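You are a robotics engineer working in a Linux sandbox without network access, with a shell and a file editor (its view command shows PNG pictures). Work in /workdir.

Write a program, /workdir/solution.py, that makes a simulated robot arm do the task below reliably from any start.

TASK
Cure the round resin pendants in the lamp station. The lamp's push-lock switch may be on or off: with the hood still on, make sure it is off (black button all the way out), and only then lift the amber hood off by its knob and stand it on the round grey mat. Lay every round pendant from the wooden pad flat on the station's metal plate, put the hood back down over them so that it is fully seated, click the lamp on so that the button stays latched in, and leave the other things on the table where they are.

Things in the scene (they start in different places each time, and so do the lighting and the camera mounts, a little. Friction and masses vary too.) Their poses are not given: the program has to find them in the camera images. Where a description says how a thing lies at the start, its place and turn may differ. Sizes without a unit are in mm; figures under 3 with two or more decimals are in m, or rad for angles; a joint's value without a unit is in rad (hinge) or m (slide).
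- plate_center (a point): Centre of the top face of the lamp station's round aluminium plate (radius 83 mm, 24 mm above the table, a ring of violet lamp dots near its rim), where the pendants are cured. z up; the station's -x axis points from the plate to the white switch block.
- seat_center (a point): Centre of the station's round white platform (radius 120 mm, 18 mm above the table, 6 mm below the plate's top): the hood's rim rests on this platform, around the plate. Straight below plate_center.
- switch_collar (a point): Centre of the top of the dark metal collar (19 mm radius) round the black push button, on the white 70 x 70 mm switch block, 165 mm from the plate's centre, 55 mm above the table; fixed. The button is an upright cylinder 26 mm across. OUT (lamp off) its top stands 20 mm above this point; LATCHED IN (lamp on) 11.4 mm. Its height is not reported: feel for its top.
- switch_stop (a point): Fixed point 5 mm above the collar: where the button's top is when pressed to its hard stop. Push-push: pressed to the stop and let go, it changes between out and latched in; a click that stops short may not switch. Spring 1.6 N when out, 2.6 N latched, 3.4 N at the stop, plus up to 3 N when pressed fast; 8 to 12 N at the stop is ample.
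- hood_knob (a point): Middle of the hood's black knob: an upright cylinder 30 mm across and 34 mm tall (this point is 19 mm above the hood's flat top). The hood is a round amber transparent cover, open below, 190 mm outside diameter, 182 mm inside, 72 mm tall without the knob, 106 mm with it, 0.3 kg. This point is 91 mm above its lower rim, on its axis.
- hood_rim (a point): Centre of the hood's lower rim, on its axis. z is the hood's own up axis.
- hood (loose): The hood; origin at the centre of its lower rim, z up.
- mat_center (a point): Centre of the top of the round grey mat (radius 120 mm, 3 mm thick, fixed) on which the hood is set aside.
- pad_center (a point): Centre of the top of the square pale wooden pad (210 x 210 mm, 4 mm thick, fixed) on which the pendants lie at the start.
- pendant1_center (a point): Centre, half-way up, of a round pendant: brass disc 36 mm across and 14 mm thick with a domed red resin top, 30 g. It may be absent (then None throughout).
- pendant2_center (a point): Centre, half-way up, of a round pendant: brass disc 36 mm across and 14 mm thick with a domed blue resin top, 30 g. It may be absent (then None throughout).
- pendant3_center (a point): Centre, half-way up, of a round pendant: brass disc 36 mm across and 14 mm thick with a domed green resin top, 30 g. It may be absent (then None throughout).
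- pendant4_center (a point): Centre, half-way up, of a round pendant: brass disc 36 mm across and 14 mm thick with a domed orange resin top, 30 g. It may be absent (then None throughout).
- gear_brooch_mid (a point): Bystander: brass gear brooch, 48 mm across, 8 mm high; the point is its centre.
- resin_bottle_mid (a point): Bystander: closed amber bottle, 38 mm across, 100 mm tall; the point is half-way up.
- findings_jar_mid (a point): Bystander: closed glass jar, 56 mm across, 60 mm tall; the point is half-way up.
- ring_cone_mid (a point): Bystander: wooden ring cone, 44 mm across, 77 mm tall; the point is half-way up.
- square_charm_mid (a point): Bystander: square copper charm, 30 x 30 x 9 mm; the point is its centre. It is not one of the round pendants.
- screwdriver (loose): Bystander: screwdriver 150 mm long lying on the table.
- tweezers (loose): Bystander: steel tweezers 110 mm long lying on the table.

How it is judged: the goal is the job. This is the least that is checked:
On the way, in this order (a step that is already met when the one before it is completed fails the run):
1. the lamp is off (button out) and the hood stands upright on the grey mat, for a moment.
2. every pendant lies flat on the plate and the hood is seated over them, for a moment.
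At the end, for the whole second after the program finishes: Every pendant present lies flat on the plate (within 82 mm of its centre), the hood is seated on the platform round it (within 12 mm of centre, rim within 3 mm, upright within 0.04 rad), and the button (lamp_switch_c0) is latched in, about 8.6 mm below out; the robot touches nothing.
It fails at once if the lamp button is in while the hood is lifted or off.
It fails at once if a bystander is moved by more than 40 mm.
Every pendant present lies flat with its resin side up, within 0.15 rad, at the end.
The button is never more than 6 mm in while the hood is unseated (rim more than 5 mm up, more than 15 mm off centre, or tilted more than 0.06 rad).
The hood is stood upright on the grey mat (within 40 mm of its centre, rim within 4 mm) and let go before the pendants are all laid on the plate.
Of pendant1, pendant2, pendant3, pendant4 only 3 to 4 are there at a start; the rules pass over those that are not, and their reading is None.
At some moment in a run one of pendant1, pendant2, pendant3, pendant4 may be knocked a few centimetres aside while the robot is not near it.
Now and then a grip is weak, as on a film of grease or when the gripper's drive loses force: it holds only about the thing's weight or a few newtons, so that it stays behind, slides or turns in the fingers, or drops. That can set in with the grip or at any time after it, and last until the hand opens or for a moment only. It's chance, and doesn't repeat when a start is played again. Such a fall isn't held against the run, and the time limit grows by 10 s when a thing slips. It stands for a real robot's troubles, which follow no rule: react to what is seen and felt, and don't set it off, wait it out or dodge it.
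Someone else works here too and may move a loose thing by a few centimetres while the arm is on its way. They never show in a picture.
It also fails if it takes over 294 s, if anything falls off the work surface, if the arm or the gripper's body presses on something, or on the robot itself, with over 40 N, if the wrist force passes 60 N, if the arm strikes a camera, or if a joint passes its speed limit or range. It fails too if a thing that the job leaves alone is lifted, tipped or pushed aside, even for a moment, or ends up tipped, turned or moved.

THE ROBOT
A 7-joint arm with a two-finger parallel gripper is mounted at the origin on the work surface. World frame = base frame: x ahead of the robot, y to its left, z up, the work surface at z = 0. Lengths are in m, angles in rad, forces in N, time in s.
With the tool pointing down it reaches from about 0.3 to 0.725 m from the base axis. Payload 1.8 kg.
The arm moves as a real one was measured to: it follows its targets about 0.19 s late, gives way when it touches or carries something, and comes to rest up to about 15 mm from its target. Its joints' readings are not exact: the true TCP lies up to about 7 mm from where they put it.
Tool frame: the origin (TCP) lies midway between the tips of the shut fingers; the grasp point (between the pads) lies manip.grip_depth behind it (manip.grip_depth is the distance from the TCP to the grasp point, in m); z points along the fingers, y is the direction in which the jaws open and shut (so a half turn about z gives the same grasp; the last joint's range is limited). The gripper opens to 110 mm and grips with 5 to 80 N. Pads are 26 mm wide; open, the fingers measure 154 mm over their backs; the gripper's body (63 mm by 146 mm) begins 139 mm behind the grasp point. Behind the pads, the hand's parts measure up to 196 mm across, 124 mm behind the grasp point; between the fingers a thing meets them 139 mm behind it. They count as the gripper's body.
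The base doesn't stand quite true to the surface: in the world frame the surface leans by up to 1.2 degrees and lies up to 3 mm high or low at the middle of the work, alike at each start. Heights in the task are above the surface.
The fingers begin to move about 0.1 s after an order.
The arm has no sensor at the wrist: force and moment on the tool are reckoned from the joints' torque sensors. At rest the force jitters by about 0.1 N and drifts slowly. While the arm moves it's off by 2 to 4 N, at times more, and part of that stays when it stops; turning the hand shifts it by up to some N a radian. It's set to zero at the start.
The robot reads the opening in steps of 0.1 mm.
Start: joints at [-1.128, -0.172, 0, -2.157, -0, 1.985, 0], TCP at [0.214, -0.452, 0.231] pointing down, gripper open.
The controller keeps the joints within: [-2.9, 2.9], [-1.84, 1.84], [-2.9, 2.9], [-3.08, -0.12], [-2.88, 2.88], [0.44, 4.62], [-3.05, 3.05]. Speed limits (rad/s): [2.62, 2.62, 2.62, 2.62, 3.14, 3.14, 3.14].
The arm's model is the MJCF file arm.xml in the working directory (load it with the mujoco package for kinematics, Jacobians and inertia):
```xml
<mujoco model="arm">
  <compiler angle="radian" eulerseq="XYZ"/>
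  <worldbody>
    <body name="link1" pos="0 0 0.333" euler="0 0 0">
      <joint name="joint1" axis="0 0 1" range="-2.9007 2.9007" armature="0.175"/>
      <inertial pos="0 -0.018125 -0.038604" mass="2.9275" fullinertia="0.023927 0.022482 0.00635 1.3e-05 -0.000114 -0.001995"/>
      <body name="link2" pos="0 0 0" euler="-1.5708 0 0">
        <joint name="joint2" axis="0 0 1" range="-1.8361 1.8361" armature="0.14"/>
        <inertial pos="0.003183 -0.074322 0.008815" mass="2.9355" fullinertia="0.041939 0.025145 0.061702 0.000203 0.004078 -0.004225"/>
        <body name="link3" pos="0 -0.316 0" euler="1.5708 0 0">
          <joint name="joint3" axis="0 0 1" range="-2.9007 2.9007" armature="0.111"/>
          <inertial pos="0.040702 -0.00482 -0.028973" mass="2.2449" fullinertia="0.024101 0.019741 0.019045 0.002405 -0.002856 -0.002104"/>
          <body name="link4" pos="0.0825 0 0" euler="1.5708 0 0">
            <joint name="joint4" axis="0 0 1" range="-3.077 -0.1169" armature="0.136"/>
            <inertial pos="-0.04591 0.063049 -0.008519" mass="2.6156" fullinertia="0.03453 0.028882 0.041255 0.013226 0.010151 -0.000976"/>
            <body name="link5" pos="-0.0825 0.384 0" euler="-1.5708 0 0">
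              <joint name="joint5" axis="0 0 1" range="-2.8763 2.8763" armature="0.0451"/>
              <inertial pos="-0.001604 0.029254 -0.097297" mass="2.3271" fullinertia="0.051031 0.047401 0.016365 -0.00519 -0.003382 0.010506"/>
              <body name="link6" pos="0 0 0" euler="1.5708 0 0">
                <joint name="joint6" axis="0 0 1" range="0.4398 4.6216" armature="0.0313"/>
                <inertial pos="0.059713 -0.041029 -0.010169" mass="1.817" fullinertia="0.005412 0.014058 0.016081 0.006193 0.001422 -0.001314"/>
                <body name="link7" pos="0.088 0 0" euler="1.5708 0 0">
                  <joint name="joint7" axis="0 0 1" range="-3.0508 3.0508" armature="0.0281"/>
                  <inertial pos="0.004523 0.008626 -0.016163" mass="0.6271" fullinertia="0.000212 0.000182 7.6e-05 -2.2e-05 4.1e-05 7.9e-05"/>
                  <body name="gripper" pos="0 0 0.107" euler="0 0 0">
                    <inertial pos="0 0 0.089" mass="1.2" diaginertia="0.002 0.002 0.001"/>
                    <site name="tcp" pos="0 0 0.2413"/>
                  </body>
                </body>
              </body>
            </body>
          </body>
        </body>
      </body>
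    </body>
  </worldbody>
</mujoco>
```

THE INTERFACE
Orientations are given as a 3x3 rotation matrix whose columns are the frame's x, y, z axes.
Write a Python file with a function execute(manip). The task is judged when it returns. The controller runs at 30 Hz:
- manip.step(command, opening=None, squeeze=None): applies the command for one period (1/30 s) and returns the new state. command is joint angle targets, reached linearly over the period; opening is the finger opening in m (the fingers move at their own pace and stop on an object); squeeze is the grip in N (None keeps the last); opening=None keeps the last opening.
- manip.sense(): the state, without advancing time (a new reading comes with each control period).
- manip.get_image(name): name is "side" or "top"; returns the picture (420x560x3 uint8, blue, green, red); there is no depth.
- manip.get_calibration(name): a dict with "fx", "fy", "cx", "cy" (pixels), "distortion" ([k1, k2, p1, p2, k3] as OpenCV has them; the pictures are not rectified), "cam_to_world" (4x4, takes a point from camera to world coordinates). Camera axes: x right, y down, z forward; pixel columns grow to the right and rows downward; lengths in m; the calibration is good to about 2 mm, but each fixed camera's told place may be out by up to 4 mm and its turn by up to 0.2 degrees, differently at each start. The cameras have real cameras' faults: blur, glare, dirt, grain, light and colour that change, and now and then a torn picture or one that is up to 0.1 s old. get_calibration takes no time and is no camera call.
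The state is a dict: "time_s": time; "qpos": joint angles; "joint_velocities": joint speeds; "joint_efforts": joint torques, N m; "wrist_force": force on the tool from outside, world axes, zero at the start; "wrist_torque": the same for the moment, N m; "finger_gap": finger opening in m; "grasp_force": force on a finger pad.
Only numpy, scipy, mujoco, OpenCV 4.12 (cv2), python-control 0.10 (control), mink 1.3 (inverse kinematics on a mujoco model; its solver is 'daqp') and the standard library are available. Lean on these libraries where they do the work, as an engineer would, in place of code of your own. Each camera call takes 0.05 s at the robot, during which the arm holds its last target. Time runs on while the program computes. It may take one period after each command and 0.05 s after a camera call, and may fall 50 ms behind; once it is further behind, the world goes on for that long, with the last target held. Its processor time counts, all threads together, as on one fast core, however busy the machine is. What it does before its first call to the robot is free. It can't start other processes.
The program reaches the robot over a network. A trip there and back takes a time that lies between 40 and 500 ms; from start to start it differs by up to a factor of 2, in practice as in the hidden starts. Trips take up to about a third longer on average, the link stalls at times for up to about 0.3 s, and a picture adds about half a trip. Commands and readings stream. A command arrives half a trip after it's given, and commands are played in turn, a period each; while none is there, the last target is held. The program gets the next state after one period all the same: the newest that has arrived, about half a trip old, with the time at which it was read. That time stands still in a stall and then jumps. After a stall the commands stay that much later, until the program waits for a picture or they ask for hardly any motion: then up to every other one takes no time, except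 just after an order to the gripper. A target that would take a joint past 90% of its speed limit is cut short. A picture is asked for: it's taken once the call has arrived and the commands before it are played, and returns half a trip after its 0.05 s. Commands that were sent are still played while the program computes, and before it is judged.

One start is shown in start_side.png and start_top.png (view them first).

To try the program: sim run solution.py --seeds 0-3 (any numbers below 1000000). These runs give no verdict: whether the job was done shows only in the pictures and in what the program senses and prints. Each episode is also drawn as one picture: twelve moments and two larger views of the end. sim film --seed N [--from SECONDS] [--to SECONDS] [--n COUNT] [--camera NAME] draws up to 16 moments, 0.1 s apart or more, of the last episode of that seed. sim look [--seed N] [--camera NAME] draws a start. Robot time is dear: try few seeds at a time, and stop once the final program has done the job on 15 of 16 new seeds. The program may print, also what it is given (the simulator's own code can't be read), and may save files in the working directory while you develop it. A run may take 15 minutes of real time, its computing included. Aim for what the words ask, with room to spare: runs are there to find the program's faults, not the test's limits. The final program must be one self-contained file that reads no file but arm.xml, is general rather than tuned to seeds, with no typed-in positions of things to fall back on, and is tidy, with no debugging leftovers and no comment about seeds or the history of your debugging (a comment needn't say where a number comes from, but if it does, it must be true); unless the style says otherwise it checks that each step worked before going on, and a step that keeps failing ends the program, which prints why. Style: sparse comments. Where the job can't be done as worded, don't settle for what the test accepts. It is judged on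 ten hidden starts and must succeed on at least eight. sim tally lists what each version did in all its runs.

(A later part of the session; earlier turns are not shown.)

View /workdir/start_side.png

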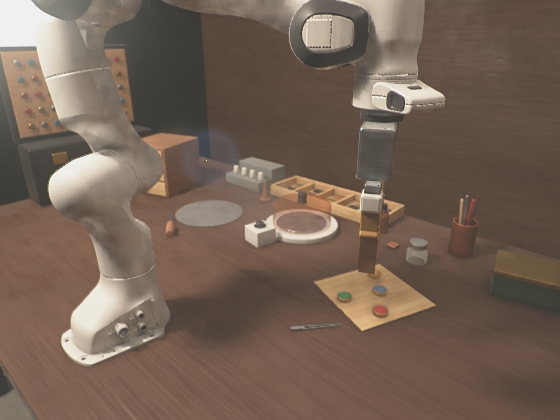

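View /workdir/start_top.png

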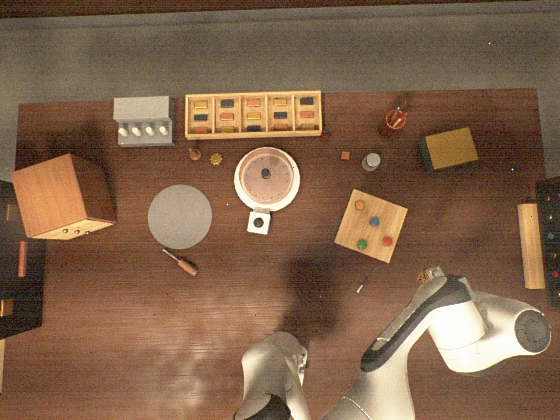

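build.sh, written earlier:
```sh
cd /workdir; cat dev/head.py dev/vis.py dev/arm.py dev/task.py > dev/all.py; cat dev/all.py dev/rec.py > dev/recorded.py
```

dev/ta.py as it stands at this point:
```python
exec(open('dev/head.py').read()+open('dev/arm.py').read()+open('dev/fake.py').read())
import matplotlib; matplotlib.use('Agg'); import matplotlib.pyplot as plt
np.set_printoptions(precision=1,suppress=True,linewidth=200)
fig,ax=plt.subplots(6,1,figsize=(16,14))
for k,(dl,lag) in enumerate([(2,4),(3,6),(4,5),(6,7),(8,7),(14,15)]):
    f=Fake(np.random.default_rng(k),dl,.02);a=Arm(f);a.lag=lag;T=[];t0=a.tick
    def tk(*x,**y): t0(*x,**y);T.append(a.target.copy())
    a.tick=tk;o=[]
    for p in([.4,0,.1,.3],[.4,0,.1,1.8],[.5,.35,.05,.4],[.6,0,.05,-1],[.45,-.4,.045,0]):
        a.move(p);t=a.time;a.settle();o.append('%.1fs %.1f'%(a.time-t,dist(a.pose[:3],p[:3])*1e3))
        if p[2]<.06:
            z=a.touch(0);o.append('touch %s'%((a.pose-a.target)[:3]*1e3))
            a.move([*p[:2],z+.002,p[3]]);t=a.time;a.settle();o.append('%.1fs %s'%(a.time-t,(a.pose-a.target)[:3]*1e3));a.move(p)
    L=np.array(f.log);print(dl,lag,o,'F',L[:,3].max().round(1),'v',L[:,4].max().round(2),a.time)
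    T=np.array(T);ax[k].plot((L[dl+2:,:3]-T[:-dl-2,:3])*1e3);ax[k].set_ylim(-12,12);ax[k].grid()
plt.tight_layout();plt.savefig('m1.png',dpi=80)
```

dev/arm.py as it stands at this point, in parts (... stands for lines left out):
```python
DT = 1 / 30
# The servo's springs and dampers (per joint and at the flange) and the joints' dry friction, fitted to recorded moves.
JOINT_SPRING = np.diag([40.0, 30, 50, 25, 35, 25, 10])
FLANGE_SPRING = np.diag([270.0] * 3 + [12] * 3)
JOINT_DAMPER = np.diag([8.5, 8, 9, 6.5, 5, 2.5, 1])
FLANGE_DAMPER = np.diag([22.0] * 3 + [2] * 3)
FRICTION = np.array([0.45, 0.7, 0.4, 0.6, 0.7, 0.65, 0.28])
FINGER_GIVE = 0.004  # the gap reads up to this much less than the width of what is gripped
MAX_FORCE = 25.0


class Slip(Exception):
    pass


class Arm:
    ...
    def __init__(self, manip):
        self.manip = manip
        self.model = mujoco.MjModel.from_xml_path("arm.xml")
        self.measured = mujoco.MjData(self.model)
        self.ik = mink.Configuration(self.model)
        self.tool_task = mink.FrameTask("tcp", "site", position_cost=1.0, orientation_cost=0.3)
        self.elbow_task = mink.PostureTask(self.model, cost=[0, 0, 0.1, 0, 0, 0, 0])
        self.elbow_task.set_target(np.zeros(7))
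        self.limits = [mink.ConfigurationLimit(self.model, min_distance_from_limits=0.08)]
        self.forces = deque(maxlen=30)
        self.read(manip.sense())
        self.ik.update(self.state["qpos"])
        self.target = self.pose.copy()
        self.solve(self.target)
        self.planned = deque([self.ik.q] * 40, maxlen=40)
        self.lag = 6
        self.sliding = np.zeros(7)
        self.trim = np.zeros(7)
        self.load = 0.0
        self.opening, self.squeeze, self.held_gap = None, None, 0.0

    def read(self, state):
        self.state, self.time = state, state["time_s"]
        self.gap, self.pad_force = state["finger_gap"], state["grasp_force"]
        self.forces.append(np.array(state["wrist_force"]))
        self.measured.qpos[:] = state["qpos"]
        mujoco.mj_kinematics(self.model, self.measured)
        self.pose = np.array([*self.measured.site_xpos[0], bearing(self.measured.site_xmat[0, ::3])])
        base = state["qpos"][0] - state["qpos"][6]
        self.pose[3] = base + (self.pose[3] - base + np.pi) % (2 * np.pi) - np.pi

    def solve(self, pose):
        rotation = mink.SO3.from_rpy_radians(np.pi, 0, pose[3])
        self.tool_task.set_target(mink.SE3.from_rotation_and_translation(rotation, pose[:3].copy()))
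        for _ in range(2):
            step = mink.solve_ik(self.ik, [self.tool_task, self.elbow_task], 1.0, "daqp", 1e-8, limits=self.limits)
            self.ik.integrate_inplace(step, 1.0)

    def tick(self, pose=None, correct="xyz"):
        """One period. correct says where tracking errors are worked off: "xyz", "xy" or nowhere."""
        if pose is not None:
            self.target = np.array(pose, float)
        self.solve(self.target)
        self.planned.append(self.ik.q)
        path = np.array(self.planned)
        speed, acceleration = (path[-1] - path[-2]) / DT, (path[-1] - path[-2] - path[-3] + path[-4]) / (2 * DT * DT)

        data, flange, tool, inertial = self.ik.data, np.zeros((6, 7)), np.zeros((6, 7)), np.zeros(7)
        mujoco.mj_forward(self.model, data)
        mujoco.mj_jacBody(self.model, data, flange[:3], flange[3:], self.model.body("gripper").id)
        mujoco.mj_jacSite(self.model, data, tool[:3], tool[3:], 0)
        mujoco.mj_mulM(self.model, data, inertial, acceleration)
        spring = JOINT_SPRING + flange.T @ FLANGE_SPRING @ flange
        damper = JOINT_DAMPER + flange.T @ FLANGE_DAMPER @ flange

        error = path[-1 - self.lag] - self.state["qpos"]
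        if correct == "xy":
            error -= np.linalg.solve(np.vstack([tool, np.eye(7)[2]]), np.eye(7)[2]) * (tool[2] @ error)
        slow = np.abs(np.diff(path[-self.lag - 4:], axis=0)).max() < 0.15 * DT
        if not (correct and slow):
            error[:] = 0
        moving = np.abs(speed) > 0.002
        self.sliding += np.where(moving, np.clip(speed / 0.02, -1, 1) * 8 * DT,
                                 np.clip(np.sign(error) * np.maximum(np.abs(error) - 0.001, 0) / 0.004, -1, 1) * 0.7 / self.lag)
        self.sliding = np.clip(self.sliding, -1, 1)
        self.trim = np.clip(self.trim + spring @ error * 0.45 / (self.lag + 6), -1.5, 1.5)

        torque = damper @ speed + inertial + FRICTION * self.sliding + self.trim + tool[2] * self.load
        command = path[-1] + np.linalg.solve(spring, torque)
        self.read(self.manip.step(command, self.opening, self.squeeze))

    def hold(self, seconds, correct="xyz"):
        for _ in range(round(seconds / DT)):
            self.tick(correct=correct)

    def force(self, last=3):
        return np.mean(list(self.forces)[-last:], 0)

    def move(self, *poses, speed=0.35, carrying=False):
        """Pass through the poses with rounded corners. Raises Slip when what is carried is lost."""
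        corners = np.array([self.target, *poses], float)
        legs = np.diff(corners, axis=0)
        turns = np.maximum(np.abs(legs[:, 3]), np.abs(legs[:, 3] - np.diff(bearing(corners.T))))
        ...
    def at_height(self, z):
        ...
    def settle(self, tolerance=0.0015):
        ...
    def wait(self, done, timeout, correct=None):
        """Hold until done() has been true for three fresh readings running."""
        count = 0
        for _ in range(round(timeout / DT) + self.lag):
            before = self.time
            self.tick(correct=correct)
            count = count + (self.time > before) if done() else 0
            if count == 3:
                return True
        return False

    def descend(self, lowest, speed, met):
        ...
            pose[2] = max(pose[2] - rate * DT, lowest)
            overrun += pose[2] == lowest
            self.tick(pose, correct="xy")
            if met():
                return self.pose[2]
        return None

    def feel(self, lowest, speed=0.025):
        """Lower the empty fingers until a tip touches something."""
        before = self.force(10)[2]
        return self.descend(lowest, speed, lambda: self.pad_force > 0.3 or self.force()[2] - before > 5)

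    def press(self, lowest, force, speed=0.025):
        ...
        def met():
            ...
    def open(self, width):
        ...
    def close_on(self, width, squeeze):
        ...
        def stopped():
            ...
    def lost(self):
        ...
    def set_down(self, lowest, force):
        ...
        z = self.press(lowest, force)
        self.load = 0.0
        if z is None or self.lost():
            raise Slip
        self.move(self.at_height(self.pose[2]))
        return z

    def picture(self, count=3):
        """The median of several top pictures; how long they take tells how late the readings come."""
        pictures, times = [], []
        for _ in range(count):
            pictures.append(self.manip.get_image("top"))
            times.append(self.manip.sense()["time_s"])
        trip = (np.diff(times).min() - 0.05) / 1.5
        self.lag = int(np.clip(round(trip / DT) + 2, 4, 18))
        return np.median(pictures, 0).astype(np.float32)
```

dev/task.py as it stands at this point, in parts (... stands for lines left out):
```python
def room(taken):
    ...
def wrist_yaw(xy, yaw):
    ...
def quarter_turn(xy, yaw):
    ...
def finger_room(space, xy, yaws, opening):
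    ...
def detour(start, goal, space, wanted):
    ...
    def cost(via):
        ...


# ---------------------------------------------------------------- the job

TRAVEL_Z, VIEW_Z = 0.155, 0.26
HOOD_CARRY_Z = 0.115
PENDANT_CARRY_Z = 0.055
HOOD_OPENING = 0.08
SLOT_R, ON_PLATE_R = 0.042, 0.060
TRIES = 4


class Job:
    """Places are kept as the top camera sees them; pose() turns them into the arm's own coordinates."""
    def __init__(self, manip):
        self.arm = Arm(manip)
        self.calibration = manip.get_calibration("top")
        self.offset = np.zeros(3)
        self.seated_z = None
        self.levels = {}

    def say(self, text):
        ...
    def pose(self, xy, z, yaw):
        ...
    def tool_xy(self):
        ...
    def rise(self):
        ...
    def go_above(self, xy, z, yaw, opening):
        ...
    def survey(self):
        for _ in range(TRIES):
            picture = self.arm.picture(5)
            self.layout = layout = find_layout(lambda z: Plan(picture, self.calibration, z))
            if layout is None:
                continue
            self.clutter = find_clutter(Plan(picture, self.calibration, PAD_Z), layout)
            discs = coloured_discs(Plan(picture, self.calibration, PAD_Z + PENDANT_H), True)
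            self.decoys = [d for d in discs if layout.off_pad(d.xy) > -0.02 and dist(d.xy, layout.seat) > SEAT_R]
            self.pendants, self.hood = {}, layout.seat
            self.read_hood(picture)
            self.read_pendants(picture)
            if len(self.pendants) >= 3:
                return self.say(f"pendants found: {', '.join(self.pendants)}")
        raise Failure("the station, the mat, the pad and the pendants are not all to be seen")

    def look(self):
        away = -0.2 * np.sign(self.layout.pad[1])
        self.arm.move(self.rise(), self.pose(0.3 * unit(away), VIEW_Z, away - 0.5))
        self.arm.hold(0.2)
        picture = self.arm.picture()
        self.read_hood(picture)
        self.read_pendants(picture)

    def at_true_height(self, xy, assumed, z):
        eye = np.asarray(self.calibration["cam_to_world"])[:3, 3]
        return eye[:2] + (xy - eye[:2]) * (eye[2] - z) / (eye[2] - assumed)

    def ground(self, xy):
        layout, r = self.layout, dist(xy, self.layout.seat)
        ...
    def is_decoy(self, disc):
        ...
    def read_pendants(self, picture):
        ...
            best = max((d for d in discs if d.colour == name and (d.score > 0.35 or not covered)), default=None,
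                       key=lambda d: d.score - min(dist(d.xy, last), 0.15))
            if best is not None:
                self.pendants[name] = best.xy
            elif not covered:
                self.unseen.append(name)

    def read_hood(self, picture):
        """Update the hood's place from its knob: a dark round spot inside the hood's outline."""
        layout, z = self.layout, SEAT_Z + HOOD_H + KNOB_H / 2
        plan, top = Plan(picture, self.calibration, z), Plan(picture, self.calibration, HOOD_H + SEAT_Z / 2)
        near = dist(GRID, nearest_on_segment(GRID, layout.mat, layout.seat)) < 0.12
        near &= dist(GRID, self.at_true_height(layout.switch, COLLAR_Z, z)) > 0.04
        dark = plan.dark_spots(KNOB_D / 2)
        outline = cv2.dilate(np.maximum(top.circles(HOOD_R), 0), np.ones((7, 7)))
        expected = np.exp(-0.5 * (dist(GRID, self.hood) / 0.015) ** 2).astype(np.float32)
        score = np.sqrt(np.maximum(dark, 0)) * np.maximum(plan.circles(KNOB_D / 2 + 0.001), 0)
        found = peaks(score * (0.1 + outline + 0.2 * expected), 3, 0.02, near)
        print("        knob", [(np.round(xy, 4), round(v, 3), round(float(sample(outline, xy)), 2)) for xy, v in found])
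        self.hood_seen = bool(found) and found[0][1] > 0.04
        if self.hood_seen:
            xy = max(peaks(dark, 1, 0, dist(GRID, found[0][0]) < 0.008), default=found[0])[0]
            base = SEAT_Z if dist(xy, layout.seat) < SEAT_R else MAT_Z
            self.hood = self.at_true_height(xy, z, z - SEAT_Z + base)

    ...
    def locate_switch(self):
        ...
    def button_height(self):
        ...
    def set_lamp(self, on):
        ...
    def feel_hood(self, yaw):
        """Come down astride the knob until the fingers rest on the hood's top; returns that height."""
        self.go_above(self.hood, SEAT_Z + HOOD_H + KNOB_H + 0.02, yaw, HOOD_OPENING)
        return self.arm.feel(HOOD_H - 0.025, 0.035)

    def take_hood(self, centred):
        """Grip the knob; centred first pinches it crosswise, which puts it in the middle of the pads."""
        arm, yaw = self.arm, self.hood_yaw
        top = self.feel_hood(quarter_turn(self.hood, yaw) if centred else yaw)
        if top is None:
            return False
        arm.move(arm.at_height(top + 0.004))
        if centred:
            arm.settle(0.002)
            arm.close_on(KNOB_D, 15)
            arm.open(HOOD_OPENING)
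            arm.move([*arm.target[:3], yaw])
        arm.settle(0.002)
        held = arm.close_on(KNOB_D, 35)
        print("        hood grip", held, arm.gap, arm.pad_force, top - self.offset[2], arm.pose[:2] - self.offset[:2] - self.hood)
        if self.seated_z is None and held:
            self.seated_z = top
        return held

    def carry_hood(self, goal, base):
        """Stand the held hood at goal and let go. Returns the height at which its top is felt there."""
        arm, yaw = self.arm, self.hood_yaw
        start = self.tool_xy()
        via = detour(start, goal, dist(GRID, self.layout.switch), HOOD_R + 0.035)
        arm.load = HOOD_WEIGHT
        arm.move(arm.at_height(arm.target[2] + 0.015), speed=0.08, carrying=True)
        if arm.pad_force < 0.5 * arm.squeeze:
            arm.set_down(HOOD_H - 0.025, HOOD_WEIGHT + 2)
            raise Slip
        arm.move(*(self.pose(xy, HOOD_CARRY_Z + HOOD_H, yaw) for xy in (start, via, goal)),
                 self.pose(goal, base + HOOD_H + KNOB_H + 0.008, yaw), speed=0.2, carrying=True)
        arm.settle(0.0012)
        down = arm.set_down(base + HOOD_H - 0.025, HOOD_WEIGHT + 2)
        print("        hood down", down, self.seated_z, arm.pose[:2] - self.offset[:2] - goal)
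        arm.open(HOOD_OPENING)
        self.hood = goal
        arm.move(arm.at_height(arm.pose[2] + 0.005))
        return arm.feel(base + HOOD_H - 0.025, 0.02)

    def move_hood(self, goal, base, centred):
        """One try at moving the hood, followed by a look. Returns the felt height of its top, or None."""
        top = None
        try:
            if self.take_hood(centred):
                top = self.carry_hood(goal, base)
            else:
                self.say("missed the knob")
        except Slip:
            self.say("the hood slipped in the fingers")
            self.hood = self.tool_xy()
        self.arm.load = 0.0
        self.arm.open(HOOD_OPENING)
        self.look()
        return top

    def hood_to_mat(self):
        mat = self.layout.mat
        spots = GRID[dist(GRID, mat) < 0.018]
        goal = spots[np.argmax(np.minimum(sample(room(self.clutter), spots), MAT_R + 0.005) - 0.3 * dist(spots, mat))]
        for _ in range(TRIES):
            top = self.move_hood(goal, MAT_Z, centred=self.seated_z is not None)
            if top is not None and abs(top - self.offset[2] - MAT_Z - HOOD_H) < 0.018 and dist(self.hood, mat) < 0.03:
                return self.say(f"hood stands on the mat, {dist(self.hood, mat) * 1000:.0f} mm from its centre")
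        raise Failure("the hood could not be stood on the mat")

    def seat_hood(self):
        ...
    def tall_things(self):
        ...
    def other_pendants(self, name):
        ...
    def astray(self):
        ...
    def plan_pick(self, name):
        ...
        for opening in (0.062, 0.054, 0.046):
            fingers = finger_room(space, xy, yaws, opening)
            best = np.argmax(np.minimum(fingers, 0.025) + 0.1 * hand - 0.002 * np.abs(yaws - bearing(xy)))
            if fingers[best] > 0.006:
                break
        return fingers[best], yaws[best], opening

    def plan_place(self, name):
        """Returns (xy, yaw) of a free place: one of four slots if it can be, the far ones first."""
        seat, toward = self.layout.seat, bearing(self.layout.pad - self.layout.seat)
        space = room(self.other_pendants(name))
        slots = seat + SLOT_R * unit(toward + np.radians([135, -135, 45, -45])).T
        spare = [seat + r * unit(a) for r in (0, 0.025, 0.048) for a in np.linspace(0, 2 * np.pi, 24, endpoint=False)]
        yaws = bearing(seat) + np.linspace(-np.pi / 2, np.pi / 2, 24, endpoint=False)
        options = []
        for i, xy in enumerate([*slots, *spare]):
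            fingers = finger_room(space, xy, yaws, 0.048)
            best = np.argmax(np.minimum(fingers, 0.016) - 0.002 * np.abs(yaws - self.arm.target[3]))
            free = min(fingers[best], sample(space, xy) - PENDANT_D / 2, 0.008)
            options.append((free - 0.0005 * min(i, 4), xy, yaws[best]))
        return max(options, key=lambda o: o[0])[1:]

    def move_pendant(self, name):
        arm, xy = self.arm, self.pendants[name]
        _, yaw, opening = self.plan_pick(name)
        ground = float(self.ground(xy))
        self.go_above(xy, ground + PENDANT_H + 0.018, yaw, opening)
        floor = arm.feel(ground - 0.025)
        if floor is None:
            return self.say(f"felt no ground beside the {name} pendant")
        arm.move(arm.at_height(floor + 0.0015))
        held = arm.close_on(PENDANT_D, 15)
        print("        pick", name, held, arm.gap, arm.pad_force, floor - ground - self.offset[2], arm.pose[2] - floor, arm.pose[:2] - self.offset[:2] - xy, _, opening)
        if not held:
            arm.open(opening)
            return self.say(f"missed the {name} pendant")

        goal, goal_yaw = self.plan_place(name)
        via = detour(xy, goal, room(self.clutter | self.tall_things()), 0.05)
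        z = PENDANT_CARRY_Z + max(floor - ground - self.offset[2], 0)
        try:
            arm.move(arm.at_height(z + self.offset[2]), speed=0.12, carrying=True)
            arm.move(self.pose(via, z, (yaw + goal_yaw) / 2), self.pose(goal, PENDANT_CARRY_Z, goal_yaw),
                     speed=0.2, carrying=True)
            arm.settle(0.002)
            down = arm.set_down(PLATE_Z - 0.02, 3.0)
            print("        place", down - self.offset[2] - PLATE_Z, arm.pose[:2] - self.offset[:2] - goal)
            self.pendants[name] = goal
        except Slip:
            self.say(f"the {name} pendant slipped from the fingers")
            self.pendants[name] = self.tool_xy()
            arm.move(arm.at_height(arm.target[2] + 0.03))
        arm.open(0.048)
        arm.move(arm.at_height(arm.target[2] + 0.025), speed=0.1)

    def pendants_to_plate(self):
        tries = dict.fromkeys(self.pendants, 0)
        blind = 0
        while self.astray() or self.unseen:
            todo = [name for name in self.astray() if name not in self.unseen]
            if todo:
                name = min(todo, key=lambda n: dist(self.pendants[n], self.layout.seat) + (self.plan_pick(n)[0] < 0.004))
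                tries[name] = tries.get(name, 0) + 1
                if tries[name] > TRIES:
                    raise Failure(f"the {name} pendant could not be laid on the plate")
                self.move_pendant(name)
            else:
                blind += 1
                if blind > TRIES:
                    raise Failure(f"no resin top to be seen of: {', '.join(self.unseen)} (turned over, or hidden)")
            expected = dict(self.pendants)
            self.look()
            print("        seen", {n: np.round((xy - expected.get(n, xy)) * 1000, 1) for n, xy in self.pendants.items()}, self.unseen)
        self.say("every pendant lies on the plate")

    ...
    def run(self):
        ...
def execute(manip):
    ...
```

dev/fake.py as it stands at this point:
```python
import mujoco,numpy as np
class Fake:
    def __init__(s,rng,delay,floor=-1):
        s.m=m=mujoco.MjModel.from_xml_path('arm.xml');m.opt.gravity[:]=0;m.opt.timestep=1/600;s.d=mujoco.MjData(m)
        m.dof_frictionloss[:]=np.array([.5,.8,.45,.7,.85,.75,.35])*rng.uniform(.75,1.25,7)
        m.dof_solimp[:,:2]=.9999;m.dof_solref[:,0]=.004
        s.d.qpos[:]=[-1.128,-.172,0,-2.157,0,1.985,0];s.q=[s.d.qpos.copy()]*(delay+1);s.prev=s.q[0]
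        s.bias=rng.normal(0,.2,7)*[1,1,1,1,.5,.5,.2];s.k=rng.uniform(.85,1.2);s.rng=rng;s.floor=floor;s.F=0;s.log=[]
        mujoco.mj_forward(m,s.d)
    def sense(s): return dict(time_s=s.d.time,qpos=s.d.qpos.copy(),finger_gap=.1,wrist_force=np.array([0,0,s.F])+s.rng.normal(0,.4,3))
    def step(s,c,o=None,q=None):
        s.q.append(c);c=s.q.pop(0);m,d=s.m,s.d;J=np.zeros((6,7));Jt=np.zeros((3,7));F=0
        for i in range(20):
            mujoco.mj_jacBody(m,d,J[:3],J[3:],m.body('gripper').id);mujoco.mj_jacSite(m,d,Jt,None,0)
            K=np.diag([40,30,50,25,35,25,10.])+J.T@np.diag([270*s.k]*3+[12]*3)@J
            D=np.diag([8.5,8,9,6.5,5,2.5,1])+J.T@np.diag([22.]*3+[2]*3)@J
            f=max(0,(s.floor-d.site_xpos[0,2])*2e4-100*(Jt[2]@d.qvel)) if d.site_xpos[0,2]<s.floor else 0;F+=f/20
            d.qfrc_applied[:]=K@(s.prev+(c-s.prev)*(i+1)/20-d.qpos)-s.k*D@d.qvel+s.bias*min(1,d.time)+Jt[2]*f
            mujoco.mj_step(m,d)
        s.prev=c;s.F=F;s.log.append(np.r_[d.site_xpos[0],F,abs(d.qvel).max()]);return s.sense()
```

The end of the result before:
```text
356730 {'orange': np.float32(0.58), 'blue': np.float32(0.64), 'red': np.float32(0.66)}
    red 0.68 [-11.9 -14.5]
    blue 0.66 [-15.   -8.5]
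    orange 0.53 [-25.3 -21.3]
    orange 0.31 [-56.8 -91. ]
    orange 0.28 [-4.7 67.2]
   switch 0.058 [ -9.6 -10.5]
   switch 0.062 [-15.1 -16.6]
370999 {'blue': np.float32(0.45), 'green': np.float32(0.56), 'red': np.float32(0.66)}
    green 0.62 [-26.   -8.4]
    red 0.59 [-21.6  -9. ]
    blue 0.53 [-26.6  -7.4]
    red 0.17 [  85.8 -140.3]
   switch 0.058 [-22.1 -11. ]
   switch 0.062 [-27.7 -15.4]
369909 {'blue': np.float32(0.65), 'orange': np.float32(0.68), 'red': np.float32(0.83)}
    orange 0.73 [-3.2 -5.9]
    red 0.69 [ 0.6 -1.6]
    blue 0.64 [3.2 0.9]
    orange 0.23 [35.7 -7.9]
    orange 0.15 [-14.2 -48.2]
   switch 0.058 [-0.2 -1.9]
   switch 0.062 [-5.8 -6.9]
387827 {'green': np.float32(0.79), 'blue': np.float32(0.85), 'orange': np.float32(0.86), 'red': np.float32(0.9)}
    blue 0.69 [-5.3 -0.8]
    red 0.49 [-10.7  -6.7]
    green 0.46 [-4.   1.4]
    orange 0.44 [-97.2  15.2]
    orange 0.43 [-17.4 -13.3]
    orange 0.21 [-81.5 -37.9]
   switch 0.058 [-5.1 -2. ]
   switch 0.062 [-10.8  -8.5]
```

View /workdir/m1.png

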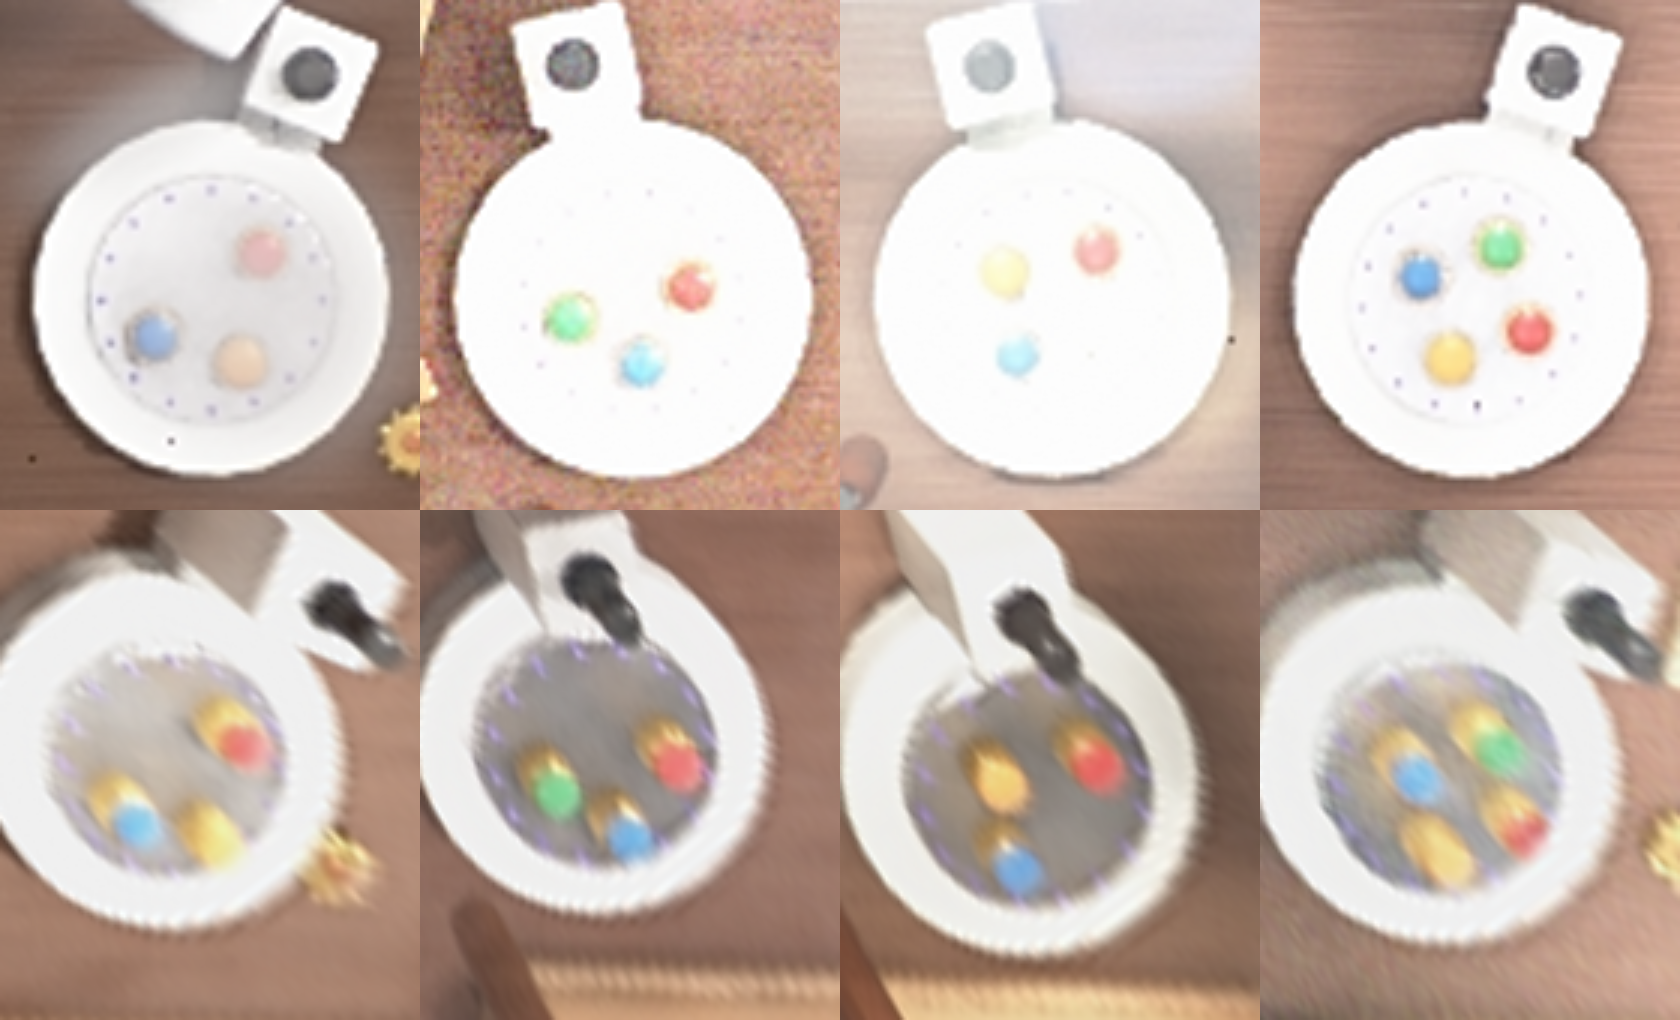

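```bash
cd /workdir; python3 - <<'E'
def rep(a,b,new):
    global s
    i=s.index(a);j=s.index(b,i);s=s[:i]+new+s[j:]
def sub(a,b):
    global s
    assert s.count(a)==1,(a,s.count(a));s=s.replace(a,b)
s=open('dev/arm.py').read()
sub('''        rotation = mink.SO3.from_rpy_radians(np.pi, 0, pose[3])
''','''        # Beyond the upright reach the tool leans outward, so that the elbow never straightens.
        beyond = 0.015 * np.logaddexp(0, (np.hypot(*pose[:2]) - UPRIGHT_REACH) / 0.015)
        lean = mink.SO3.exp(np.array([*unit(bearing(pose) - np.pi / 2), 0]) * beyond / WRIST_TO_TCP)
        rotation = lean @ mink.SO3.from_rpy_radians(np.pi, 0, pose[3])
''')
sub("MAX_FORCE = 25.0","UPRIGHT_REACH, WRIST_TO_TCP = 0.73, 0.348\nMAX_FORCE = 25.0")
sub('''        self.state, self.time = state, state["time_s"]
''','''        self.fresh = state["time_s"] > self.time
        self.state, self.time = state, state["time_s"]
''')
sub("        self.read(manip.sense())\n","        self.time = 0.0\n        self.read(manip.sense())\n")
sub('''            before = self.time
            self.tick(correct=correct)
            count = count + (self.time > before) if''','''            self.tick(correct=correct)
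            count = count + self.fresh if''')
rep("    def tick(self","    def hold(",'''    def tick(self, pose=None, correct="xyz"):
        """One period. correct says where tracking errors are worked off: "xyz", "xy" or None."""
        if pose is not None:
            self.target = np.array(pose, float)
        self.solve(self.target)
        self.planned.append(self.ik.q)
        path = np.array(self.planned)
        speed = (path[-1] - path[-2]) / DT
        acceleration = (path[-1] - path[-2] - path[-3] + path[-4]) / (2 * DT * DT)

        data, flange, tool, inertial = self.ik.data, np.zeros((6, 7)), np.zeros((6, 7)), np.zeros(7)
        mujoco.mj_forward(self.model, data)
        mujoco.mj_jacBody(self.model, data, flange[:3], flange[3:], self.model.body("gripper").id)
        mujoco.mj_jacSite(self.model, data, tool[:3], tool[3:], self.model.site("tcp").id)
        mujoco.mj_mulM(self.model, data, inertial, acceleration)
        spring = JOINT_SPRING + flange.T @ FLANGE_SPRING @ flange
        damper = JOINT_DAMPER + flange.T @ FLANGE_DAMPER @ flange

        # Errors only count at low speed, where it matters little just how late the reading is.
        pace = max(np.abs(np.diff(path[-self.lag - 4:], axis=0)).max() / DT,
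                   np.abs(self.state["joint_velocities"]).max())
        error = np.zeros(7)
        if correct and self.fresh and pace < 0.15:
            error = path[-1 - self.lag] - self.state["qpos"]
            if correct == "xy":
                upward = np.linalg.solve(np.vstack([tool, np.eye(7)[2]]), np.eye(7)[2])
                error -= upward * (tool[2] @ error)
            error /= max(1, np.abs(error).max() / 0.02)

        # Each joint is helped over its friction: the way it should move or, at rest, towards its target.
        behind = np.sign(error) * np.clip((np.abs(error) - 0.001) / 0.004, 0, 1)
        change = np.where(np.abs(speed) > 0.002, np.clip(speed / 0.02, -1, 1) * 8 * DT, behind * 0.7 / self.lag)
        self.sliding = np.clip(self.sliding + change, -1, 1)
        self.trim = np.clip(self.trim + spring @ error * 0.45 / (self.lag + 6), -1.5, 1.5)

        torque = damper @ speed + inertial + FRICTION * self.sliding + self.trim + tool[2] * self.load
        command = path[-1] + np.linalg.solve(spring, torque)
        self.read(self.manip.step(command, self.opening, self.squeeze))

''')
sub("def picture(self, count=3):","def picture(self, camera, count=3):");sub('get_image("top")','get_image(camera)');sub("several top pictures","several pictures")
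sub("def feel(self, lowest, speed=0.025)","def feel(self, lowest, speed=0.03)")
open('dev/arm.py','w').write(s)

s=open('dev/task.py').read()
sub("self.arm.picture(5)",'self.arm.picture("top", 5)')
sub("        self.levels = {}\n","")
sub('''        self.calibration = manip.get_calibration("top")
''','''        self.calibration, self.side_calibration = manip.get_calibration("top"), manip.get_calibration("side")
''')
rep("    def look(self)","    def at_true_height",'''    def look(self, aside=0.2):
        """Draw the arm back, turned away from the pad by aside, and find the hood and the pendants again."""
        away = -aside * np.sign(self.layout.pad[1])
        self.arm.move(self.rise(), self.pose(0.3 * unit(away), VIEW_Z, away - 0.5))
        self.arm.hold(0.2)
        picture = self.arm.picture("top")
        if aside < 0.3:
            self.read_hood(picture)
        self.read_pendants(picture)
        if self.unseen:
            self.read_plate_from_side(self.arm.picture("side"))

''')
sub("    def read_hood(self",'''    def read_plate_from_side(self, picture):
        """Glare can hide a pendant on the plate from above. The switch, seen by both cameras, aligns this view."""
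        layout = self.layout
        dark = Plan(picture, self.side_calibration, COLLAR_Z + 0.003).dark_spots(COLLAR_R)
        switch = peaks(dark, 1, 0, dist(GRID, layout.switch) < 0.04)
        shift = switch[0][0] - layout.switch if switch else 0
        discs = coloured_discs(Plan(picture, self.side_calibration, PLATE_Z + PENDANT_H),
                               dist(GRID, layout.seat + shift) < PLATE_R)
        for name in list(self.unseen):
            last = self.pendants[name]
            best = max((d for d in discs if d.colour == name and d.score > 0.3), default=None,
                       key=lambda d: d.score - 4 * dist(d.xy - shift, last))
            if best is not None and dist(last, layout.seat) < PLATE_R:
                self.unseen.remove(name)
                if dist(best.xy - shift, last) > 0.02:
                    self.pendants[name] = best.xy - shift

    def read_hood(self''')
sub('''        self.hood_seen = bool(found) and found[0][1] > 0.04
        if self.hood_seen:''','''        if found and found[0][1] > 0.04:''')
sub("return self.arm.feel(HOOD_H - 0.025, 0.035)","return self.arm.feel(HOOD_H - 0.025)")
sub("return arm.feel(base + HOOD_H - 0.025, 0.02)","return arm.feel(HOOD_H - 0.025)")
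sub("arm.set_down(base + HOOD_H - 0.025,","arm.set_down(HOOD_H - 0.025,")
sub('''        if self.seated_z is None and held:
            self.seated_z = top
''','')
sub('''        arm.move(arm.at_height(top + 0.004))
''','''        if self.seated_z is None:
            nominal = SEAT_Z + HOOD_H + self.offset[2]
            self.seated_z = top if abs(top - nominal) < 0.006 else nominal
        arm.move(arm.at_height(top + 0.004))
''')
sub('''            arm.close_on(KNOB_D, 15)
''','''            if not arm.close_on(KNOB_D, 15):
                return False
''')
sub("centred=self.seated_z is not None","centred=False")
sub("    def plan_place(self, name):","    def plan_place(self, name, blocked):")
sub("space = room(self.other_pendants(name))","space = room(np.any([self.other_pendants(name), *(dist(GRID, xy) < PENDANT_D / 2 for xy in blocked)], 0))")
rep("    def move_pendant","    def pendants_to_plate",'''    def pick_pendant(self, name):
        arm, xy = self.arm, self.pendants[name]
        _, yaw, opening = self.plan_pick(name)
        ground = float(self.ground(xy))
        self.go_above(xy, ground + PENDANT_H + 0.032, yaw, opening)
        floor = arm.feel(ground - 0.025)
        if floor is None:
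            return False
        arm.move(arm.at_height(floor + 0.0015))
        held = arm.close_on(PENDANT_D, 15)
        print("        pick", name, held, arm.gap, arm.pad_force, floor - ground - self.offset[2], arm.pose[2] - floor, arm.pose[:2] - self.offset[:2] - xy, _, opening)
        return held

    def lay_pendant(self, name):
        """Carry the held pendant low, so that a fall is short. If it lands high on something, try another place."""
        arm, blocked, heights = self.arm, [], []
        while True:
            start, yaw = self.tool_xy(), arm.target[3]
            goal, goal_yaw = self.plan_place(name, blocked)
            via = detour(start, goal, room(self.clutter | self.tall_things()), 0.05)
            z = PENDANT_CARRY_Z + np.clip(arm.pose[2] - self.offset[2] - self.ground(start), 0, 0.012)
            arm.move(arm.at_height(z + self.offset[2]), speed=0.12, carrying=True)
            arm.move(self.pose(via, z, (yaw + goal_yaw) / 2), self.pose(goal, PENDANT_CARRY_Z, goal_yaw),
                     speed=0.2, carrying=True)
            arm.settle(0.002)
            high = arm.set_down(PLATE_Z - 0.02, 3.0) - PLATE_Z - self.offset[2]
            print("        place", high, arm.pose[:2] - self.offset[:2] - goal)
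            # The same height at two places means that the pendant hangs low in the fingers.
            if high < 0.009 or len(blocked) == 2 or any(abs(high - h) < 0.002 for h in heights):
                return goal
            blocked.append(goal)
            heights.append(high)

    def move_pendant(self, name):
        arm = self.arm
        try:
            if self.pick_pendant(name):
                self.pendants[name] = self.lay_pendant(name)
            else:
                self.say(f"missed the {name} pendant")
        except Slip:
            self.say(f"the {name} pendant slipped from the fingers")
            self.pendants[name] = self.tool_xy()
        if arm.gap > PENDANT_D / 2:
            arm.open(RELEASE_OPENING)
        arm.move(arm.at_height(arm.target[2] + 0.025), speed=0.1)

''')
sub("finger_room(space, xy, yaws, 0.048)","finger_room(space, xy, yaws, RELEASE_OPENING)")
sub("HOOD_OPENING = 0.08","HOOD_OPENING, RELEASE_OPENING = 0.08, 0.048")
sub('''            self.look()
            print("        seen"''','''            self.look(aside=0.7 if not todo and blind % 2 else 0.2)
            print("        seen"''')
open('dev/task.py','w').write(s)
s=open('dev/fake.py').read();sub("finger_gap=.1,","finger_gap=.1,grasp_force=s.F/2,joint_velocities=s.d.qvel.copy(),");open('dev/fake.py','w').write(s)
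E
cat > dev/ta.py <<'E'
exec(open('dev/head.py').read()+open('dev/arm.py').read()+open('dev/fake.py').read())
np.set_printoptions(precision=2,suppress=True,linewidth=200)
for k,(dl,lag) in enumerate([(3,5),(8,7),(14,15)]):
    f=Fake(np.random.default_rng(k),dl,.0);a=Arm(f);a.lag=lag;o=[]
    for p in([.6,0,.05,-1],[.68,.37,.05,.5],[.72,.40,.05,1.9],[.28,-.5,.05,0]):
        a.move(a.at_height(.26),[.3,0,.26,-.5]);a.move([*p[:2],.155,p[3]],p);t=a.time;a.settle();o.append('%.1fs %.1f'%(a.time-t,dist(a.pose[:3],p[:3])*1e3))
        z=a.feel(-.03);o.append((round(z,4),a.measured.site_xmat[0][2::3].copy(),round(a.ik.q[3],2)))
    L=np.array(f.log);print(dl,lag,o,'F',L[:,3].max().round(1),'v',L[:,4].max().round(2))
E
python3 dev/ta.py
cat > dev/inject.py <<'E'


# Test only: open the fingers in mid-carry to exercise the recovery paths.
_tick=Arm.tick;_J=Job.__init__;_S={'n':0,'done':set()}
def _init(s,m): _J(s,m);_S['job']=s
def _tk(a,*x,**k):
    j=_S.get('job')
    if j is not None and a.opening==0 and a.gap>.02 and hasattr(j,'layout'):
        d=dist(a.target[:2]-j.offset[:2],j.layout.seat);z=a.target[2];tag=None
        away=dist(j.hood,j.layout.seat)>.2
        if a.load>0 and z>.15:
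            if not away and d>OUT: tag='out'
            if away and d<BACK: tag='back'
        elif a.load==0 and away and .045<z<.08 and a.gap>.03:
            n=sum(t[0]=='p' for t in _S['done'])
            if n<len(PEND) and abs(d-PEND[n])<.006: tag='p%d'%n
        if tag and tag not in _S['done']:
            _S['done'].add(tag);print('   INJECT',tag,a.time,d);_S['n']=7;_S['w']=a.gap+.007
    if _S['n']:
        _S['n']-=1;a.opening=_S['w'];_tick(a,*x,**k);a.opening=0.0
    else: _tick(a,*x,**k)
Arm.tick=_tk;Job.__init__=_init
E
sh dev/build.sh
(cat dev/recorded.py dev/inject.py; echo "OUT,BACK,PEND=.08,.07,[.16,.11]") > dev/inj1.py; time sim run dev/inj1.py --seeds 24,5 2>&1 | tee data/run6.txt
```

```text
3 5 ['1.0s 1.2', (np.float64(-0.0005), array([ 0., -0., -1.]), np.float64(-2.03)), '0.3s 1.4', (np.float64(-0.0004), array([ 0.11,  0.06, -0.99]), np.float64(-1.41)), '0.3s 1.0', (np.float64(-0.0003), array([ 0.23,  0.13, -0.96]), np.float64(-1.38)), '0.8s 1.1', (np.float64(-0.0004), array([ 0., -0., -1.]), np.float64(-2.14))] F 8.6 v 1.99
8 7 ['2.1s 1.4', (np.float64(-0.0005), array([ 0.,  0., -1.]), np.float64(-2.03)), '2.2s 1.3', (np.float64(-0.0003), array([ 0.11,  0.06, -0.99]), np.float64(-1.41)), '2.0s 1.4', (np.float64(-0.0004), array([ 0.23,  0.13, -0.96]), np.float64(-1.38)), '2.0s 1.3', (np.float64(-0.0004), array([-0.,  0., -1.]), np.float64(-2.14))] F 7.5 v 2.18
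14 15 ['1.9s 1.1', (np.float64(-0.0005), array([ 0.,  0., -1.]), np.float64(-2.03)), '0.6s 1.2', (np.float64(-0.0004), array([ 0.11,  0.06, -0.99]), np.float64(-1.41)), '0.6s 1.1', (np.float64(-0.0003), array([ 0.23,  0.13, -0.96]), np.float64(-1.37)), '1.9s 1.2', (np.float64(-0.0005), array([-0., -0., -1.]), np.float64(-2.14))] F 9.0 v 2.15
seed 24: ran (169.3 s, 9.09 s of it while the program computed)
  peaks (forces smoothed over 0.04 s; joint_speed as a share of its limit): {'wrist_N': 11.86, 'joint_speed': 0.49}; upsets: ['pendant2 knocked at 28.7 s']
  printed:
    data/r_353286.pkl
            knob [(array([0.5637, 0.1718]), 0.771, 0.84), (array([0.5432, 0.1185]), 0.081, 0.29), (array([0.5141, 0.424 ]), 0.022, 0.09)]
            discs [('blue', 0.87), ('red', 0.81), ('orange', 0.76)]
       0.0 s  pendants found: blue, red, orange
            switch [True, True] [ 0.0083 -0.0016] 0.05460331346862721
      14.9 s  switch felt [ 8.3 -1.6  2.6] mm from where it was seen
      17.7 s  button top 19.6 mm above the collar
      18.3 s  lamp is off
            hood grip True 0.027263 35.00000581225322 0.09052811626787433 [ 0.001  -0.0003]
       INJECT out 27.7833 0.08512787681817666
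      28.7 s  the hood slipped in the fingers
            knob [(array([0.4783, 0.29  ]), 0.05, 0.51), (array([0.4529, 0.3628]), 0.021, 0.04), (array([0.4718, 0.262 ]), 0.021, 0.23)]
            discs [('red', 0.83), ('blue', 0.82), ('orange', 0.75)]
            hood grip True 0.027948 34.291692059487104 0.09339221001346876 [0.0006 0.0004]
            hood down 0.09118272690845705 0.09310135647927856 [ 0.0024 -0.0001]
            knob [(array([0.394 , 0.4382]), 0.211, 0.67), (array([0.3763, 0.3802]), 0.069, 0.16), (array([0.4141, 0.2054]), 0.021, 0.13)]
            discs [('red', 0.82), ('blue', 0.82), ('orange', 0.77)]
      48.8 s  hood stands on the mat, 8 mm from its centre
            pick orange True 0.033291 15.087766915094107 -0.00501297532235544 0.0005182830714408615 [ 0.0004 -0.0004] 0.06570802 0.062
       INJECT p0 58.975 0.16015782263137712
       INJECT p1 59.2167 0.11445213095916379
      60.2 s  the orange pendant slipped from the fingers
            knob [(array([0.3939, 0.4378]), 0.219, 0.67), (array([0.3763, 0.3797]), 0.072, 0.16), (array([0.4118, 0.2041]), 0.018, 0.11)]
            discs [('orange', 0.95), ('red', 0.83), ('blue', 0.83)]
            seen {'blue': array([-0., -0.]), 'red': array([-0.1, -0.1]), 'orange': array([ -79.3, -169.7])} []
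            pick orange True 0.033428 15.200942025849145 -0.0024761068098305902 0.0007032790760884422 [ 0.0005 -0.0001] 0.026285674 0.062
            place 0.0015614266382605324 [ 0.0003 -0.0001]
            knob [(array([0.5842, 0.1786]), 0.231, 0.52), (array([0.394 , 0.4378]), 0.222, 0.67), (array([0.3763, 0.38  ]), 0.07, 0.17)]
            discs [('red', 0.83), ('blue', 0.82)]
            seen {'blue': array([-0.,  0.]), 'red': array([ 0., -0.]), 'orange': array([0., 0.])} []
            pick red True 0.033291 15.009511868847767 -0.005461756217818071 0.00020143377329359669 [ 0.0005 -0.0003] 0.04820881 0.062
            place 0.0018069291402730003 [-0.0001  0.0005]
            knob [(array([0.5846, 0.1788]), 0.303, 0.5), (array([0.5384, 0.2014]), 0.281, 0.36), (array([0.3939, 0.4379]), 0.177, 0.67)]
            discs [('blue', 0.83)]
            seen {'blue': array([0., 0.]), 'red': array([0., 0.]), 'orange': array([0., 0.])} []
            pick blue True 0.033428 15.101560955517925 -0.006766897938960976 -5.087901448402876e-05 [ 0.0002 -0.0005] 0.07988124 0.062
            place 0.0006922742750768152 [-0.0005 -0.0002]
            knob [(array([0.5846, 0.1788]), 0.3, 0.5), (array([0.5382, 0.2021]), 0.288, 0.37), (array([0.5672, 0.1282]), 0.276, 0.45)]
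            discs []
            seen {'blue': array([0., 0.]), 'red': array([0., 0.]), 'orange': array([0., 0.])} []
     117.0 s  every pendant lies on the plate
     124.8 s  missed the knob
            knob [(array([0.5846, 0.1789]), 0.288, 0.48), (array([0.5382, 0.2021]), 0.277, 0.36), (array([0.5673, 0.1281]), 0.268, 0.44)]
            discs []
     134.6 s  missed the knob
            knob [(array([0.5846, 0.1788]), 0.302, 0.5), (array([0.5382, 0.2021]), 0.293, 0.37), (array([0.5672, 0.1281]), 0.277, 0.45)]
            discs []
     144.5 s  missed the knob
            knob [(array([0.5851, 0.18  ]), 0.254, 0.41), (array([0.5382, 0.2021]), 0.243, 0.32), (array([0.5674, 0.1278]), 0.238, 0.41)]
            discs []
     154.4 s  missed the knob
            knob [(array([0.5846, 0.1789]), 0.293, 0.48), (array([0.5382, 0.2021]), 0.282, 0.36), (array([0.5672, 0.1281]), 0.272, 0.45)]
            discs []
     164.5 s  missed the knob
            knob [(array([0.5849, 0.1793]), 0.292, 0.46), (array([0.5382, 0.2022]), 0.279, 0.36), (array([0.5673, 0.128 ]), 0.269, 0.44)]
            discs []
     166.6 s  stopped: the hood could not be stood on the mat
seed 5: ran (217.65 s, 9.75 s of it while the program computed)
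  peaks (forces smoothed over 0.04 s; joint_speed as a share of its limit): {'wrist_N': 13.38, 'joint_speed': 0.5}; upsets: ['pendant4 knocked at 54.2 s']
  printed:
    data/r_361312.pkl
            knob [(array([0.5906, 0.0818]), 0.549, 0.7), (array([0.6001, 0.03  ]), 0.032, 0.21), (array([ 0.7021, -0.1215]), 0.022, 0.0)]
            discs [('blue', 0.71), ('red', 0.69), ('green', 0.58), ('orange', 0.54)]
       0.0 s  pendants found: blue, red, green, orange
            switch [True, True] [ 0.0058 -0.0002] 0.054321879012794644
      16.7 s  switch felt [ 5.8 -0.2  2.1] mm from where it was seen
      19.7 s  button top 10.4 mm above the collar
      23.2 s  button top 19.7 mm above the collar
      23.9 s  lamp is off
            hood grip True 0.027263 34.99436457292177 0.09033070582416167 [ 0.0007 -0.0003]
       INJECT out 32.3083 0.08526624562798892
      33.1 s  the hood slipped in the fingers
            knob [(array([ 0.5724, -0.0621]), 0.156, 0.66), (array([ 0.5872, -0.1309]), 0.069, 0.12), (array([ 0.6585, -0.118 ]), 0.022, 0.11)]
            discs [('blue', 0.72), ('red', 0.7), ('green', 0.59), ('orange', 0.52)]
            hood grip True 0.028085 34.076296049170196 0.08978041901920517 [ 0.0004 -0.0008]
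            hood down 0.08171076541080613 0.09243953545296466 [0.002  0.0001]
            knob [(array([ 0.5787, -0.2049]), 0.569, 0.87), (array([ 0.5896, -0.2548]), 0.042, 0.15), (array([ 0.702 , -0.1216]), 0.02, 0.0)]
            discs [('blue', 0.72), ('red', 0.69), ('green', 0.6), ('orange', 0.48)]
      56.0 s  hood stands on the mat, 6 mm from its centre
            pick blue True 0.033291 15.0904753227951 0.0020078378920639454 0.00041526803254821054 [0.0002 0.0007] 0.025792785 0.062
       INJECT p0 65.3417 0.16189904870966648
       INJECT p1 65.5667 0.11550653173632
      66.4 s  the blue pendant slipped from the fingers
            knob [(array([ 0.5787, -0.2048]), 0.585, 0.88), (array([ 0.5897, -0.255 ]), 0.041, 0.15), (array([ 0.702 , -0.1216]), 0.022, 0.0)]
            discs [('red', 0.7), ('blue', 0.69), ('green', 0.59), ('orange', 0.49)]
            seen {'blue': array([-71.9, 118.8]), 'red': array([ 0.1, -0.1]), 'green': array([-0.1, -0. ]), 'orange': array([-0. ,  0.2])} []
            pick orange True 0.033428 15.343253061873838 0.0038531489910124776 -6.123171949409811e-05 [-0.0003  0.0011] 0.086229 0.062
            place -0.0004748582312948113 [-0.0006 -0.0005]
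            knob [(array([ 0.5787, -0.2048]), 0.584, 0.88), (array([0.5758, 0.0387]), 0.121, 0.36), (array([ 0.5896, -0.2553]), 0.041, 0.15)]
            discs [('orange', 0.77), ('red', 0.7), ('blue', 0.69), ('green', 0.59)]
            seen {'blue': array([-0. , -0.1]), 'red': array([-0.,  0.]), 'green': array([ 0. , -0.1]), 'orange': array([-1.2,  2. ])} []
            pick red True 0.033428 15.085266699771864 0.0021112526492292165 0.00010873113060017037 [0.0003 0.0002] 0.026138397 0.062
            place 0.006229209841834532 [0.0009 0.0001]
            knob [(array([ 0.5787, -0.2048]), 0.588, 0.87), (array([0.6192, 0.0766]), 0.167, 0.27), (array([0.5758, 0.0387]), 0.119, 0.36)]
            discs [('red', 0.83), ('orange', 0.75), ('blue', 0.69), ('green', 0.59)]
            seen {'blue': array([-0.1,  0.1]), 'red': array([0.9, 2.7]), 'green': array([ 0.8, -0.4]), 'orange': array([-0. , -0.1])} []
            pick green True 0.032469 15.057580908023738 0.00330671453905541 2.1760051085423227e-05 [-0.0003  0.0002] 0.06920692 0.062
            place 0.0035024186192817996 [ 0.0017 -0.0002]
            knob [(array([ 0.5787, -0.2048]), 0.578, 0.88), (array([0.6199, 0.077 ]), 0.178, 0.28), (array([0.5432, 0.0801]), 0.123, 0.24)]
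            discs [('red', 0.84), ('orange', 0.77), ('green', 0.72), ('blue', 0.7)]
            seen {'blue': array([0., 0.]), 'red': array([-0.,  0.]), 'green': array([0.5, 0.4]), 'orange': array([ 0.2, -0. ])} []
            pick blue True 0.032469 14.990347946877591 0.0015865018743361006 1.65038269432094e-05 [0.     0.0005] -0.0008176659 0.046
            place 0.0004645277203350062 [ 0.0004 -0.001 ]
            knob [(array([ 0.5787, -0.2048]), 0.584, 0.87), (array([0.6199, 0.0769]), 0.174, 0.28), (array([0.5439, 0.0807]), 0.122, 0.25)]
            discs [('red', 0.83), ('orange', 0.76), ('green', 0.72), ('blue', 0.67)]
            seen {'blue': array([4.3, 3. ]), 'red': array([ 0. , -0.1]), 'green': array([ 0.1, -0.1]), 'orange': array([-0.1, -0. ])} []
     136.9 s  every pendant lies on the plate
            hood grip True 0.026029999999999998 34.999899555696175 0.07133215131683251 [ 0.001  -0.0017]
       INJECT back 152.3417 0.06473326047145424
     153.1 s  the hood slipped in the fingers
            knob [(array([0.5771, 0.044 ]), 0.505, 0.78), (array([0.619 , 0.0762]), 0.201, 0.31), (array([0.5814, 0.1061]), 0.143, 0.46)]
            discs []
            hood grip True 0.026029999999999998 34.85047698170092 0.09536544627782609 [0.0009 0.0004]
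            hood down 0.08039234734204198 0.09243953545296466 [ 0.0013 -0.0001]
            knob [(array([ 0.579, -0.205]), 0.571, 0.87), (array([0.62  , 0.0769]), 0.177, 0.29), (array([0.5822, 0.1072]), 0.136, 0.36)]
            discs [('red', 0.83), ('orange', 0.78), ('green', 0.72), ('blue', 0.7)]
     176.3 s  hood stands on the mat, 6 mm from its centre
     176.3 s  every pendant lies on the plate
            hood grip True 0.026029999999999998 35.00007551454473 0.07036138468718184 [ 0.0009 -0.0016]
            hood down 0.09639780841952875 0.09243953545296466 [0.0003 0.0002]
            knob [(array([0.5916, 0.0862]), 0.463, 0.73), (array([0.6232, 0.0758]), 0.163, 0.37), (array([0.5436, 0.0806]), 0.136, 0.34)]
            discs []
     201.5 s  hood is 1.2 mm off centre and -0.2 mm above its seat
     207.6 s  button top 19.9 mm above the collar
     212.2 s  button top 10.6 mm above the collar
     212.8 s  lamp is on
            knob [(array([0.5916, 0.0862]), 0.458, 0.72), (array([0.6232, 0.0758]), 0.161, 0.37), (array([0.5437, 0.0807]), 0.133, 0.33)]
            discs []
     215.3 s  done
seed 5 drawn, picture: /workdir/pics/film_9_5.png
seed 24 drawn, picture: /workdir/pics/film_9_24.png
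2 run

real	5m14.800s
user	0m0.045s
sys	0m0.008s
```

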